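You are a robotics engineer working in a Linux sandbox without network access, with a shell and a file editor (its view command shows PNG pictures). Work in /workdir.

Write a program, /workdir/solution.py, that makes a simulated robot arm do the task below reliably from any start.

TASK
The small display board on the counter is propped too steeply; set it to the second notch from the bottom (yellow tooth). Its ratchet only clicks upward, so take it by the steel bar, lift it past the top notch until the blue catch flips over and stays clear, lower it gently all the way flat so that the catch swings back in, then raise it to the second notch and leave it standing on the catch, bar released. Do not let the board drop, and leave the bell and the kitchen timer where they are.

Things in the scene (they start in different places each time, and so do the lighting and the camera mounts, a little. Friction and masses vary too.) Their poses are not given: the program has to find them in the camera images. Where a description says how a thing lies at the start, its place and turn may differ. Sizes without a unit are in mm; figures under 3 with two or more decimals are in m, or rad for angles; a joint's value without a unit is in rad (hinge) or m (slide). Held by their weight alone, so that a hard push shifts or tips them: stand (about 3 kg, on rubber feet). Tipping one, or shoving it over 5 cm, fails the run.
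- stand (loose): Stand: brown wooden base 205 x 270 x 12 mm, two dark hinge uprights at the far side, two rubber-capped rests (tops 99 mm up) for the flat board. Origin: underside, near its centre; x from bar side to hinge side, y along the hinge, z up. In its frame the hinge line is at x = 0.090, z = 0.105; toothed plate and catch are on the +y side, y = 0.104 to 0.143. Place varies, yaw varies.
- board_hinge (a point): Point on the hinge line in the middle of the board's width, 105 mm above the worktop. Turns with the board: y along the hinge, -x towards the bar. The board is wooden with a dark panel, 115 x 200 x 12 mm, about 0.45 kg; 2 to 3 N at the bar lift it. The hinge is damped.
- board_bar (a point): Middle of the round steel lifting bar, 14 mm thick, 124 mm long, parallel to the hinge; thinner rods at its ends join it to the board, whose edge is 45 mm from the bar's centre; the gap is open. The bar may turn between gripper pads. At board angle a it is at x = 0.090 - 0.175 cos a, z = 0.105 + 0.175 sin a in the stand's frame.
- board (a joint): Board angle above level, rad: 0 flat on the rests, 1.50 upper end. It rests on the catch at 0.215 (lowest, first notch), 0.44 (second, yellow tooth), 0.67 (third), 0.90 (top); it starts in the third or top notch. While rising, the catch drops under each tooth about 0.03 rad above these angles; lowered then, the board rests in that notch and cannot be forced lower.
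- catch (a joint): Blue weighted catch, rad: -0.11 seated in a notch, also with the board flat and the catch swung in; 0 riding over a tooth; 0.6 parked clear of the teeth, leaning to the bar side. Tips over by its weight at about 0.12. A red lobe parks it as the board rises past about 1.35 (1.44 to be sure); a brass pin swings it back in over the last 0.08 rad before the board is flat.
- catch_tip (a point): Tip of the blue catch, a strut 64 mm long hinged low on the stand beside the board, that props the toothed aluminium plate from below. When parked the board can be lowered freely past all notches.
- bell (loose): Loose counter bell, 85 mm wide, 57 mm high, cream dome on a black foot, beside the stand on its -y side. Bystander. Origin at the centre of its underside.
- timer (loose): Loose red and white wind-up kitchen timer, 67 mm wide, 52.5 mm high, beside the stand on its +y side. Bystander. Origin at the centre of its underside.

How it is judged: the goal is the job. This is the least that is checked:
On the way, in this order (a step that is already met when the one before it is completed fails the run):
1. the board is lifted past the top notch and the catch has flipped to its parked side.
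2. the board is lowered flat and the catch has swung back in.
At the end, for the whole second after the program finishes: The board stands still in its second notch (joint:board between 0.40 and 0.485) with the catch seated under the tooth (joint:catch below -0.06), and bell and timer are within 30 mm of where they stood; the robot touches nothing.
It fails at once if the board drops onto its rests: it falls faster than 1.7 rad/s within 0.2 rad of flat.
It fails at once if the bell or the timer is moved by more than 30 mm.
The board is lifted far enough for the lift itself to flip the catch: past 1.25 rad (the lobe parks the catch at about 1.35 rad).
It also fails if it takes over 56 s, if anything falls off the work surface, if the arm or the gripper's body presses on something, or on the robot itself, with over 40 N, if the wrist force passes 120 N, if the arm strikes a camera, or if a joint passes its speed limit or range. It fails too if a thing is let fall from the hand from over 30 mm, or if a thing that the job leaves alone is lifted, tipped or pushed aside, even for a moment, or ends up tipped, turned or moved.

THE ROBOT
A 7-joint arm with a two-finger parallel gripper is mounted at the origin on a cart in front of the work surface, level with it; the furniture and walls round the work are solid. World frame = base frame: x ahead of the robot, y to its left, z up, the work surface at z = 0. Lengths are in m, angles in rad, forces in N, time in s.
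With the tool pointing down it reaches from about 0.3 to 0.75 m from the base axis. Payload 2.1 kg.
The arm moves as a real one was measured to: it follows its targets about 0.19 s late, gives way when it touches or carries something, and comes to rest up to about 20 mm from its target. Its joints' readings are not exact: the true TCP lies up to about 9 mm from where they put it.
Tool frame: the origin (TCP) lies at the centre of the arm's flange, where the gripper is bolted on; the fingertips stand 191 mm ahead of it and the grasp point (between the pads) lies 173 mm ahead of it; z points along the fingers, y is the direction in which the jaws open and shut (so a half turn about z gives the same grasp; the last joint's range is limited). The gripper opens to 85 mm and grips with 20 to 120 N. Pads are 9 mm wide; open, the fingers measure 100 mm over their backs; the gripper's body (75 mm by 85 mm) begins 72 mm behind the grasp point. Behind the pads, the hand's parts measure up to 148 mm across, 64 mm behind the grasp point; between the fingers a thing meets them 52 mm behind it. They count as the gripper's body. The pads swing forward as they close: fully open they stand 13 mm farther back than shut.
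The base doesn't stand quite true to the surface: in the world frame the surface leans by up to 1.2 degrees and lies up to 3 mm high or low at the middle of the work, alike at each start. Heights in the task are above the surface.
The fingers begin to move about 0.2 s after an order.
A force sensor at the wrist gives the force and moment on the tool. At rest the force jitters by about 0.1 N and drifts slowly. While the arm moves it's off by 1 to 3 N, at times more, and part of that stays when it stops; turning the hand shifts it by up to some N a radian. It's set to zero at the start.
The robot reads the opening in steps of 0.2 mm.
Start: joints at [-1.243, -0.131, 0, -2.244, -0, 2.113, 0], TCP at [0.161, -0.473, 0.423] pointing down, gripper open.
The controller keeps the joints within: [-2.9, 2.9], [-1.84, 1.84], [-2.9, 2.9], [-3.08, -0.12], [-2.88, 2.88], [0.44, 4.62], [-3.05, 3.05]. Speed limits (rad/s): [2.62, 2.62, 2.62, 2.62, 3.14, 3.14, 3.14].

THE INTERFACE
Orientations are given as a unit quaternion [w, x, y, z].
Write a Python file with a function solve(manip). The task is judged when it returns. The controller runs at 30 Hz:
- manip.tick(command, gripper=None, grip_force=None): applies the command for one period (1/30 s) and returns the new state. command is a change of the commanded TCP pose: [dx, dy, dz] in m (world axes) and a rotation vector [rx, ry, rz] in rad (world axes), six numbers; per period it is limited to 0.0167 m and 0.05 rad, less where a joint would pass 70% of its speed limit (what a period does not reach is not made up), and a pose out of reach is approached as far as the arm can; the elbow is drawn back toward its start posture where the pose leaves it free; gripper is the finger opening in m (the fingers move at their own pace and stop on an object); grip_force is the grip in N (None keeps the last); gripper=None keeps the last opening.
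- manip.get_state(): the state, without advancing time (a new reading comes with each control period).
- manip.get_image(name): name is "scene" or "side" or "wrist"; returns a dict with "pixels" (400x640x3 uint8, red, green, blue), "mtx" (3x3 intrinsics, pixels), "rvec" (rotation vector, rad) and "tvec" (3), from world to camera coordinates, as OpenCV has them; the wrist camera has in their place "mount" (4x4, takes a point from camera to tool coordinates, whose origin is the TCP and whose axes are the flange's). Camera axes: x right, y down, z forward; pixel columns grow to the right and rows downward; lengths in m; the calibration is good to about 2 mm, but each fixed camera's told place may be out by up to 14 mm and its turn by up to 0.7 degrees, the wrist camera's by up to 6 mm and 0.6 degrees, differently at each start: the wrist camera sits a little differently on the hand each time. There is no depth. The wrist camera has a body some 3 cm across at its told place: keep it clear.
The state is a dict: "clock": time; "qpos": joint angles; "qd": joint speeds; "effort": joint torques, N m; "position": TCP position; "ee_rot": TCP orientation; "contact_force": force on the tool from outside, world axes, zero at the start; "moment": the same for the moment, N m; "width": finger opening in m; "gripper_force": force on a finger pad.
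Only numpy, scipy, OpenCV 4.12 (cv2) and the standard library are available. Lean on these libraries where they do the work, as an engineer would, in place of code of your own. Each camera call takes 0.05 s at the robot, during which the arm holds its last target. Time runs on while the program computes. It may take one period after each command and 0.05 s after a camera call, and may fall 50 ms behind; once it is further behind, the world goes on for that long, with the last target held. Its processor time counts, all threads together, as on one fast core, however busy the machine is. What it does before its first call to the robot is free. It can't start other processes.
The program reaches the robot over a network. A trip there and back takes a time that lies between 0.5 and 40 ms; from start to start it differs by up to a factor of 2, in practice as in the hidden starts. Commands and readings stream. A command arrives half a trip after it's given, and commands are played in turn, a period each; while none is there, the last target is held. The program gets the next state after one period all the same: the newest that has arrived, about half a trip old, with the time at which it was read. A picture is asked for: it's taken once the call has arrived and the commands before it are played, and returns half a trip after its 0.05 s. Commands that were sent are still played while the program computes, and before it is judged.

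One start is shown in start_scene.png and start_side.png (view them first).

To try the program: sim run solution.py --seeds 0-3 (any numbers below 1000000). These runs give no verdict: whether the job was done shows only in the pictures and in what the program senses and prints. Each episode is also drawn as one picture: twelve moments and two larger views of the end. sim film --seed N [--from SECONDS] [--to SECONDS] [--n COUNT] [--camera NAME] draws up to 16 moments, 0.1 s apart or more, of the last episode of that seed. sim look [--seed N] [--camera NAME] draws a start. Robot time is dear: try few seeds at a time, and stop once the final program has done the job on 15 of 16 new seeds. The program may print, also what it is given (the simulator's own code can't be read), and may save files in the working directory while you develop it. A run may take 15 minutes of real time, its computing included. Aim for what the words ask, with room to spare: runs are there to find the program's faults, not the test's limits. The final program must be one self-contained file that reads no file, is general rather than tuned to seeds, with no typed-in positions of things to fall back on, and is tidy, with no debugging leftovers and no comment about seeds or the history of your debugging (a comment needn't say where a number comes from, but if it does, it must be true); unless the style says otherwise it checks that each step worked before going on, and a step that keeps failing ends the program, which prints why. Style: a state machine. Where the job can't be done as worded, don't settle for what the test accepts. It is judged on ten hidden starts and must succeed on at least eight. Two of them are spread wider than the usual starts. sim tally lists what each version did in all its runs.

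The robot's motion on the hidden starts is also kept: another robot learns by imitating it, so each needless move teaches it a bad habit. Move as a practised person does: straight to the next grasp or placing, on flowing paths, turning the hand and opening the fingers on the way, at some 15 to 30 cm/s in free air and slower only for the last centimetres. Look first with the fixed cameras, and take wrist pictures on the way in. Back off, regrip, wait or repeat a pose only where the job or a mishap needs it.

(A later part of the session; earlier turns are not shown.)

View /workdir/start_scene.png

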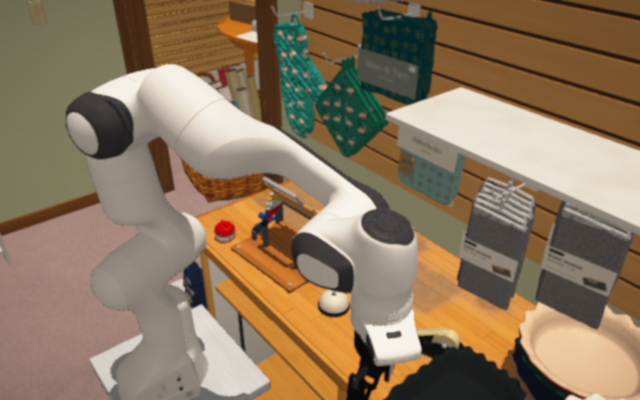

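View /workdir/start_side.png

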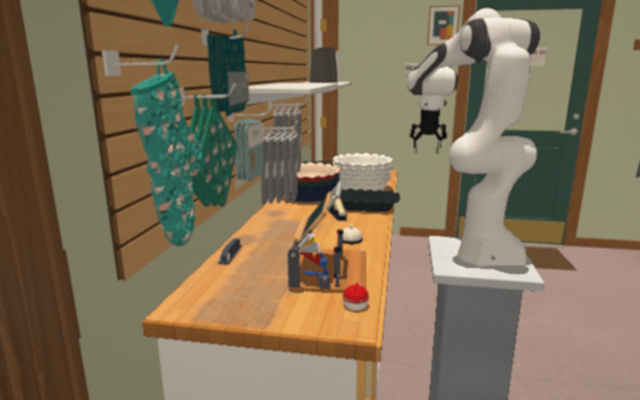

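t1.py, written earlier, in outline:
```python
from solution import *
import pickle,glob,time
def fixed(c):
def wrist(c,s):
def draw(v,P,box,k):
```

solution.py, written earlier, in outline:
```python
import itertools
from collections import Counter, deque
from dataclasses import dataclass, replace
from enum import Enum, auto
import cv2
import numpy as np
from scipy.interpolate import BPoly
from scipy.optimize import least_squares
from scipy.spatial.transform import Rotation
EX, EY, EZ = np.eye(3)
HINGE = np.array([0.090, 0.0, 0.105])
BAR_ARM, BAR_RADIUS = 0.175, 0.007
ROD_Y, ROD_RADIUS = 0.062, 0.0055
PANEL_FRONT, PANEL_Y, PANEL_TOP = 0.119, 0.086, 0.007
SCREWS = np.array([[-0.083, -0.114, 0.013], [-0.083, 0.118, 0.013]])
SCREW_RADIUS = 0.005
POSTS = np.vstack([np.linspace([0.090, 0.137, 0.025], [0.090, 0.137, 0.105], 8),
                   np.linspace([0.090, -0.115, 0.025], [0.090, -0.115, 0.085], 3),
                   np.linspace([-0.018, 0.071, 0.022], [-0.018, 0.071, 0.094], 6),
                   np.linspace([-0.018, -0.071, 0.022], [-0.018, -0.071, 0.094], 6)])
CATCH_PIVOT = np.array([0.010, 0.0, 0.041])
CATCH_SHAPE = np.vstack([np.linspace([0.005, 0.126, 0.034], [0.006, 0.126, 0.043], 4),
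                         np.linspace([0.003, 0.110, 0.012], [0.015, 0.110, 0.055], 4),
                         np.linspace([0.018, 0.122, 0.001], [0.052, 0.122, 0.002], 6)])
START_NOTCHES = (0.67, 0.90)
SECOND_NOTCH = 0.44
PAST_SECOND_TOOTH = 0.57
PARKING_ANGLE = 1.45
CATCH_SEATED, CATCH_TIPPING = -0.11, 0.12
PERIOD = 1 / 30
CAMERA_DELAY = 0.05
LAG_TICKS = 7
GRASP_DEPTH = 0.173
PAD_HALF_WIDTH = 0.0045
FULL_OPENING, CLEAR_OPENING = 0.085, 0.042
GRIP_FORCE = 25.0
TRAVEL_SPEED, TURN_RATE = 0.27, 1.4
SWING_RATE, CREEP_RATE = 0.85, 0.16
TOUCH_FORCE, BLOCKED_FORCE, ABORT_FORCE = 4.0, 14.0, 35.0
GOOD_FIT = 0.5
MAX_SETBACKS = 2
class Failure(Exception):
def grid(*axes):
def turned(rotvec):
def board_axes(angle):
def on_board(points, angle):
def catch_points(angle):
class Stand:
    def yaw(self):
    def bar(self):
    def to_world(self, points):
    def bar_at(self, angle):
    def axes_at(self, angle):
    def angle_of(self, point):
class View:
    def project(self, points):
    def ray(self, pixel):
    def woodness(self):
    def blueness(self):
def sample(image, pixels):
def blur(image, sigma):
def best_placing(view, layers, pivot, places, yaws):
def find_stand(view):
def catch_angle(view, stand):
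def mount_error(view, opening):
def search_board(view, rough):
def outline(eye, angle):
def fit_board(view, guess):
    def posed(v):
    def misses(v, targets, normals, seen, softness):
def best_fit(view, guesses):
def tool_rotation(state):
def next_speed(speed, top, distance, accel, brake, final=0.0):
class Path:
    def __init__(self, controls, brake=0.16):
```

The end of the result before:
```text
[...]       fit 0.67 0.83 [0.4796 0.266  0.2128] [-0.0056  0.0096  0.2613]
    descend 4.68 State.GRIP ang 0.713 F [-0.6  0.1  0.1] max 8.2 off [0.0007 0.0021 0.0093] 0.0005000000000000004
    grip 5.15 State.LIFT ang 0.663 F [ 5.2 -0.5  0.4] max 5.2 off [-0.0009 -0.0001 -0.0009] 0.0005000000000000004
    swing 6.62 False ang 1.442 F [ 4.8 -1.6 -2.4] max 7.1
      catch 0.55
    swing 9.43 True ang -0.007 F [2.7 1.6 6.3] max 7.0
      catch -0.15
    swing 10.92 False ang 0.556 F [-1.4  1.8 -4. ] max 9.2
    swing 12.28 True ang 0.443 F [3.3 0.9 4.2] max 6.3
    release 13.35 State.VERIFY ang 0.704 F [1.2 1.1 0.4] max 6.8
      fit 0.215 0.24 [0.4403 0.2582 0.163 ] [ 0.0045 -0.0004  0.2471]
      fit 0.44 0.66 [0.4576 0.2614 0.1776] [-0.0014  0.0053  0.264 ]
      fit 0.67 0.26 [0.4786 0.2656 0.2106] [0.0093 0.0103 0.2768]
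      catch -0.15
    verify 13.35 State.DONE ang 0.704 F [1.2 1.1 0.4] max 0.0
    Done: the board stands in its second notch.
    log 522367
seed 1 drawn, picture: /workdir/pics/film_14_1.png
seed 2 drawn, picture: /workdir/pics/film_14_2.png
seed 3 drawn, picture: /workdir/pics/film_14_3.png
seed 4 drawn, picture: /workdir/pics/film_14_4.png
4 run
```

```bash
cd /workdir; cat > t5.py <<'E'
from t1 import *
import sys
def gp(s):return s['position']+Rotation.from_quat(np.roll(s['ee_rot'],-1)).apply([0,0,.173])
rows=[]
for k in sys.argv[1:]:
    L,P=pickle.load(open(f'data/r{k}.pkl','rb'));t=np.array([l[2]['clock'] for l in L]);p=np.array([gp(l[2]) for l in L]);F=np.array([l[2]['contact_force'] for l in L])
    v=np.linalg.norm(p[2:]-p[:-2],axis=1)/(t[2:]-t[:-2]);im=np.full((330,1500,3),255,np.uint8)
    for y in range(0,330,100):cv2.line(im,(0,320-y),(1500,320-y),(200,)*3)
    for x in range(15):cv2.line(im,(x*100,0),(x*100,330),(225,)*3)
    def pl(t,y,c):cv2.polylines(im,[np.c_[t*100,320-y].astype(np.int32)],False,c,1,cv2.LINE_AA)
    pl(t[1:-1],v*1000,(0,0,0));pl(t,p[:,2]*800,(255,0,0));pl(t,F[:,2]*10+100,(0,0,255));pl(t,np.array([l[2]['width'] for l in L])*1000,(0,160,0));rows.append(im)
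    print(np.abs(np.array([l[2]['qpos'] for l in L])).max(0))
cv2.imwrite('a.png',np.vstack(rows))
E
python3 t5.py 499973 517105 522367; sim film --seed 3 --from 2.5 --to 13.5 --n 16 --camera side
```

View /workdir/a.png

View /workdir/pics/film_14_3.png

```text
[1.243  0.5222 0.322  2.4514 0.0794 2.4875 1.6265]
[1.2431 0.659  0.2807 2.683  0.101  2.5166 1.7429]
[1.243  0.6212 0.3577 2.4684 0.094  2.4741 1.6786]
picture: /workdir/pics/part_0_3.png
```

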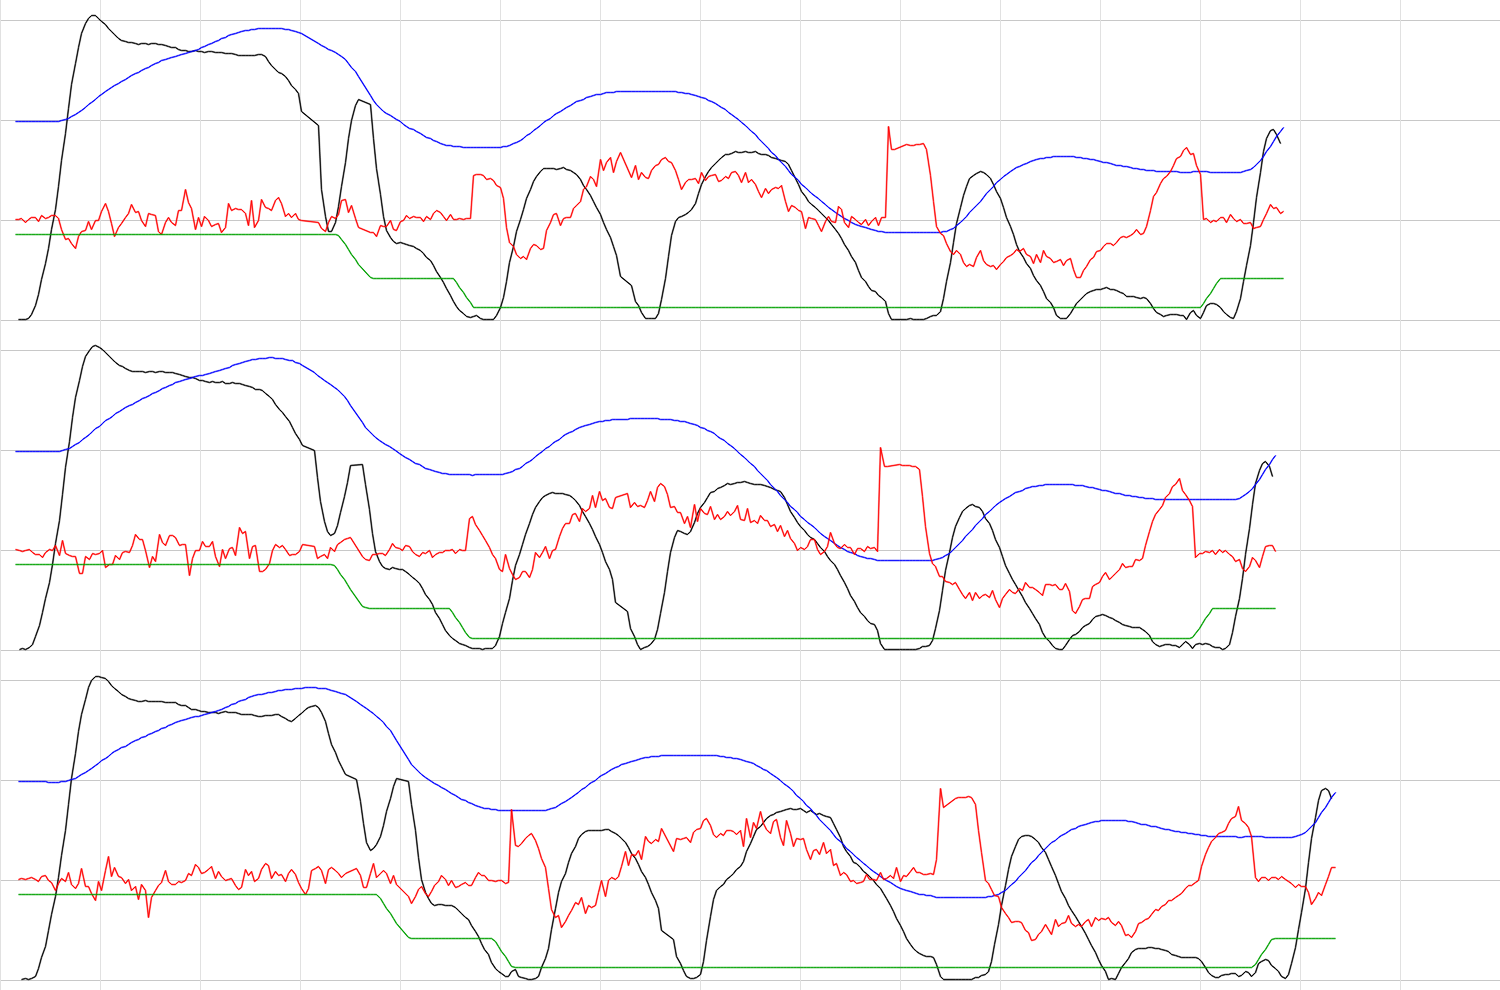

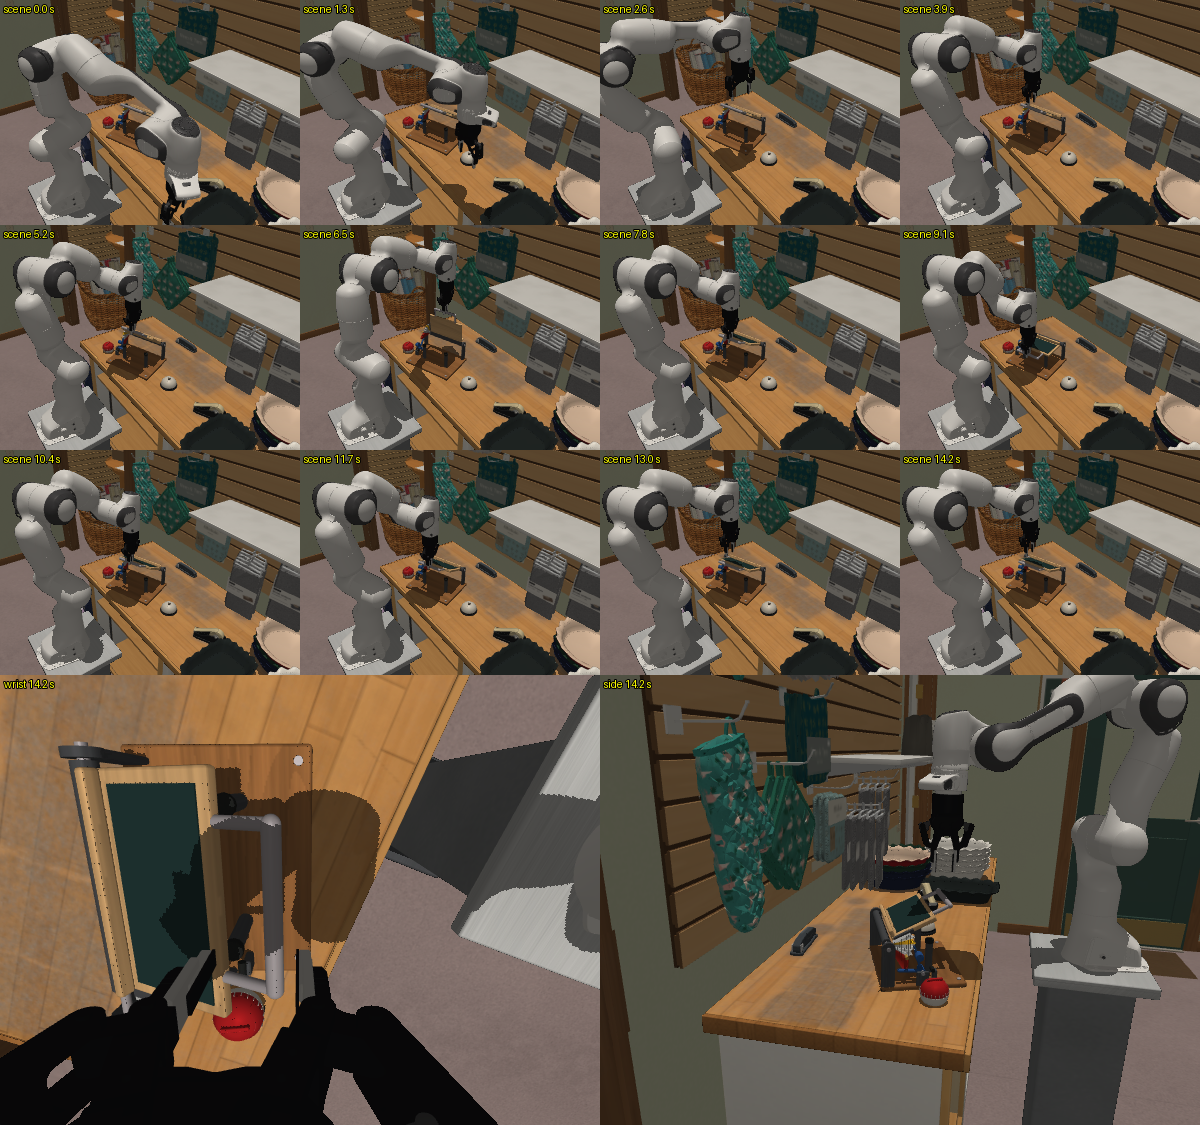

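```bash
cd /workdir; mkdir -p looks; for s in $(seq 100 147); do f=$(sim look --seed $s --camera side | awk '{print $2}'); mv $f looks/$s.png; done
cat > t6.py <<'E'
from t1 import *
import solution as S
D=[fixed(pickle.load(open(f,'rb'))['side']) for f in sorted(glob.glob('data/s*.pkl'))]
R=Rotation.from_matrix([d.rot for d in D]).mean().as_matrix();c=np.mean([d.centre for d in D],0)
bp=S.best_placing;last=[]
def b(*a):r=bp(*a);last.append(round(float(r[0]),2));return r
S.best_placing=b
ims=[];A=[]
for f in sorted(glob.glob('looks/*.png')):
    v=View(cv2.imread(f)[...,::-1].copy(),D[0].mtx,R,c);last.clear();s=find_stand(v);print(f,last[1::2],s and (s.origin,round(s.yaw,2),round(catch_angle(v,s),2)))
    A.append([*s.origin,s.yaw]);ims.append(draw(v,s.to_world(np.vstack([POSTS,SCREWS,catch_points(-.11)])),(240,190,160,125),1.55))
tile(ims,8,'a.png');print(np.min(A,0),np.max(A,0))
E
python3 t6.py
```

View /workdir/a.png

```text
looks/100.png [1.72, 1.71] (array([0.5322, 0.1663, 0.007 ]), np.float64(-0.65), np.float64(-0.1))
looks/101.png [1.3, 1.3] (array([ 0.563 ,  0.2513, -0.0338]), np.float64(0.55), np.float64(-0.1))
looks/102.png [1.26, 1.25] (array([ 0.507 ,  0.2572, -0.0105]), np.float64(0.28), np.float64(-0.1))
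looks/103.png [1.31] (array([ 0.4469,  0.0493, -0.0085]), np.float64(-0.2), np.float64(-0.1))
looks/104.png [1.66] (array([0.5358, 0.1649, 0.0003]), np.float64(-0.5), np.float64(-0.1))
looks/105.png [1.69] (array([ 0.5292,  0.2902, -0.0141]), np.float64(-0.02), np.float64(-0.15))
looks/106.png [1.43, 1.46] (array([0.4404, 0.1347, 0.0008]), np.float64(0.03), np.float64(-0.1))
looks/107.png [1.4] (array([ 0.4344,  0.072 , -0.0234]), np.float64(0.15), np.float64(-0.15))
looks/108.png [1.66] (array([ 0.5169,  0.2259, -0.0131]), np.float64(0.12), np.float64(-0.15))
looks/109.png [1.8] (array([ 0.5234,  0.2716, -0.0052]), np.float64(-0.02), np.float64(-0.1))
looks/110.png [1.64] (array([ 0.5313,  0.2034, -0.015 ]), np.float64(0.12), np.float64(-0.1))
looks/111.png [1.36] (array([ 0.4499,  0.0072, -0.0186]), np.float64(-0.35), np.float64(-0.1))
looks/112.png [1.87] (array([ 0.5188,  0.1888, -0.0046]), np.float64(-0.22), np.float64(-0.1))
looks/113.png [1.58] (array([ 0.4599,  0.0213, -0.0104]), np.float64(-0.25), np.float64(-0.1))
looks/114.png [1.53] (array([0.4375, 0.1548, 0.0001]), np.float64(0.2), np.float64(-0.15))
looks/115.png [1.28, 1.22] (array([ 0.5335,  0.2943, -0.0065]), np.float64(0.25), np.float64(-0.15))
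looks/116.png [1.57] (array([0.429 , 0.1443, 0.012 ]), np.float64(0.03), np.float64(-0.1))
looks/117.png [1.22] (array([ 0.4475,  0.1932, -0.0013]), np.float64(0.25), np.float64(-0.1))
looks/118.png [1.72] (array([ 0.593 ,  0.2369, -0.01  ]), np.float64(-0.15), np.float64(-0.1))
looks/119.png [1.87] (array([ 0.5578,  0.1259, -0.0156]), np.float64(-0.63), np.float64(-0.1))
looks/120.png [1.68] (array([ 0.5043,  0.108 , -0.0019]), np.float64(-0.22), np.float64(-0.1))
looks/121.png [1.74] (array([ 0.571 ,  0.1917, -0.0264]), np.float64(-0.05), np.float64(-0.1))
looks/122.png [1.53] (array([ 0.452 , -0.0126,  0.0023]), np.float64(-0.28), np.float64(-0.15))
looks/123.png [1.65, 1.65] (array([ 0.5672,  0.1954, -0.0033]), np.float64(-0.27), np.float64(-0.15))
looks/124.png [1.47] (array([0.5456, 0.2917, 0.0168]), np.float64(0.43), np.float64(-0.15))
looks/125.png [1.76] (array([0.5419, 0.2919, 0.001 ]), np.float64(-0.0), np.float64(-0.1))
looks/126.png [1.42] (array([ 0.4427,  0.1746, -0.0049]), np.float64(0.35), np.float64(-0.1))
looks/127.png [1.27] (array([ 0.45  ,  0.0954, -0.0407]), np.float64(0.17), np.float64(-0.1))
looks/128.png [1.84, 1.84] (array([ 0.4958,  0.2854, -0.0256]), np.float64(-0.17), np.float64(-0.1))
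looks/129.png [1.15] (array([ 0.5893,  0.1846, -0.0201]), np.float64(0.25), np.float64(-0.15))
looks/130.png [1.44, 1.44] (array([0.4917, 0.0185, 0.0101]), np.float64(-0.52), np.float64(-0.1))
looks/131.png [1.82] (array([ 0.5448,  0.1454, -0.0008]), np.float64(-0.48), np.float64(-0.15))
looks/132.png [1.26] (array([ 0.5739,  0.1711, -0.0085]), np.float64(0.2), np.float64(-0.1))
looks/133.png [1.76] (array([0.5668, 0.2429, 0.    ]), np.float64(-0.07), np.float64(-0.1))
looks/134.png [1.25, 1.25, 1.2] (array([ 0.4501,  0.0761, -0.0352]), np.float64(0.05), np.float64(-0.1))
looks/135.png [1.27] (array([0.4811, 0.2957, 0.009 ]), np.float64(0.7), np.float64(-0.1))
looks/136.png [1.8] (array([ 0.5498,  0.1363, -0.0008]), np.float64(-0.2), np.float64(-0.1))
looks/137.png [1.27, 1.27, 1.21] (array([0.5343, 0.184 , 0.0162]), np.float64(-0.03), np.float64(-0.1))
looks/138.png [1.4] (array([ 0.5066,  0.1885, -0.0302]), np.float64(0.5), np.float64(-0.1))
looks/139.png [1.46, 1.46] (array([ 0.4503,  0.223 , -0.0244]), np.float64(0.17), np.float64(-0.1))
looks/140.png [1.64] (array([ 0.4403,  0.0867, -0.0112]), np.float64(-0.17), np.float64(-0.15))
looks/141.png [1.74, 1.72] (array([ 0.4662,  0.2124, -0.0026]), np.float64(-0.52), np.float64(-0.1))
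looks/142.png [0.97, 0.95] (array([ 0.472 ,  0.1876, -0.0036]), np.float64(0.18), np.float64(-0.1))
looks/143.png [1.62] (array([ 0.4946,  0.1775, -0.0147]), np.float64(0.07), np.float64(-0.1))
looks/144.png [1.68] (array([ 0.5426, -0.0188,  0.0106]), np.float64(-0.65), np.float64(-0.1))
looks/145.png [1.1, 1.1] (array([ 0.557 ,  0.1699, -0.012 ]), np.float64(-0.38), np.float64(-0.1))
looks/146.png [1.1] (array([0.4919, 0.1899, 0.0002]), np.float64(0.05), np.float64(-0.15))
looks/147.png [0.87] (array([ 0.4931,  0.2297, -0.0143]), np.float64(-0.02), np.float64(-0.1))
[ 0.429  -0.0188 -0.0407 -0.65  ] [0.593  0.2957 0.0168 0.7   ]
```

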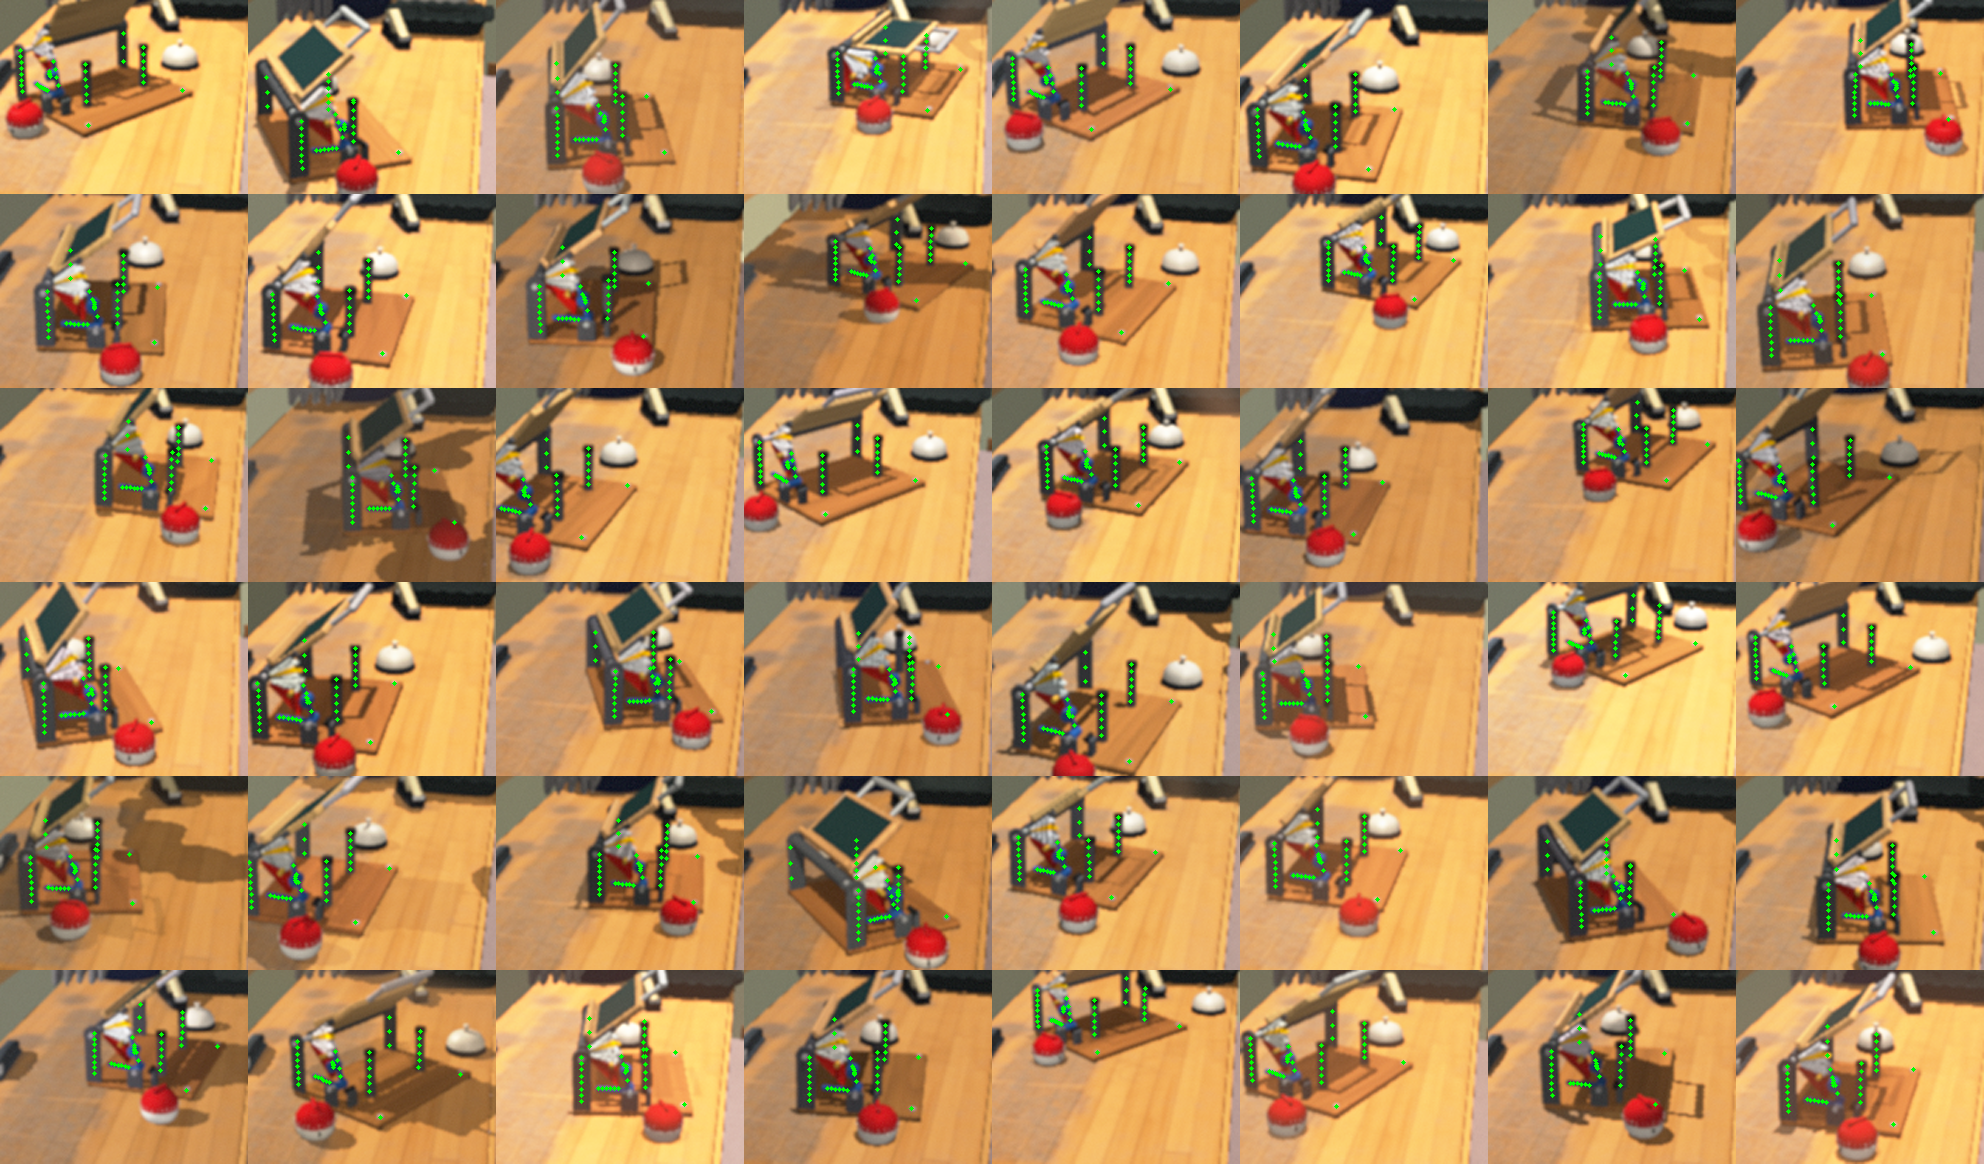

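```bash
cd /workdir; cat > t7.py <<'E'
from t1 import *
ims=[cv2.resize(cv2.imread(f'looks/{s}.png')[180:305,240:400],None,fx=4,fy=4,interpolation=cv2.INTER_CUBIC) for s in(103,142,145,146,147,144)]
tile(ims,3,'a.png')
d=pickle.load(open(sorted(glob.glob('data/s*.pkl'))[3],'rb'))
cv2.imwrite('b.png',np.hstack([cv2.resize(d['side']['pixels'][20:270,110:370,::-1],None,fx=4,fy=4,interpolation=cv2.INTER_CUBIC),cv2.resize(d['scene']['pixels'][0:250,250:490,::-1],None,fx=4,fy=4,interpolation=cv2.INTER_CUBIC)]))
for s in(142,145,146,147,144,112,117):
    im=cv2.imread(f'looks/{s}.png')[200:300,250:380].reshape(-1,3).astype(int);k=np.argsort(im[:,2]-im[:,0]);print(s,im[k[:20]].mean(0)[::-1],im[k[60:90]].mean(0)[::-1],im[k[300:400]].mean(0)[::-1])
E
python3 t7.py
```

View /workdir/a.png

View /workdir/b.png

```text
142 [ 98.7 118.5 185.1] [ 99.7     90.1333 122.9   ] [93.42 94.84 87.56]
145 [ 88.3  106.7  162.45] [ 94.2     91.7    123.6333] [175.94 166.   154.55]
146 [27.15 51.75 86.25] [42.2    53.2333 76.8333] [47.19 48.67 49.91]
147 [ 89.55 103.45 158.05] [ 86.0333  77.5    101.4667] [159.95 150.9  147.17]
144 [ 43.85  92.2  152.95] [ 64.9     81.7    121.1333] [61.88 59.69 60.24]
112 [ 50.1  102.55 173.3 ] [ 54.1667  85.7667 139.3667] [36.41 38.55 39.11]
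117 [ 54.65  76.95 126.95] [ 61.2333  67.5    101.3667] [46.77 51.37 47.29]
```

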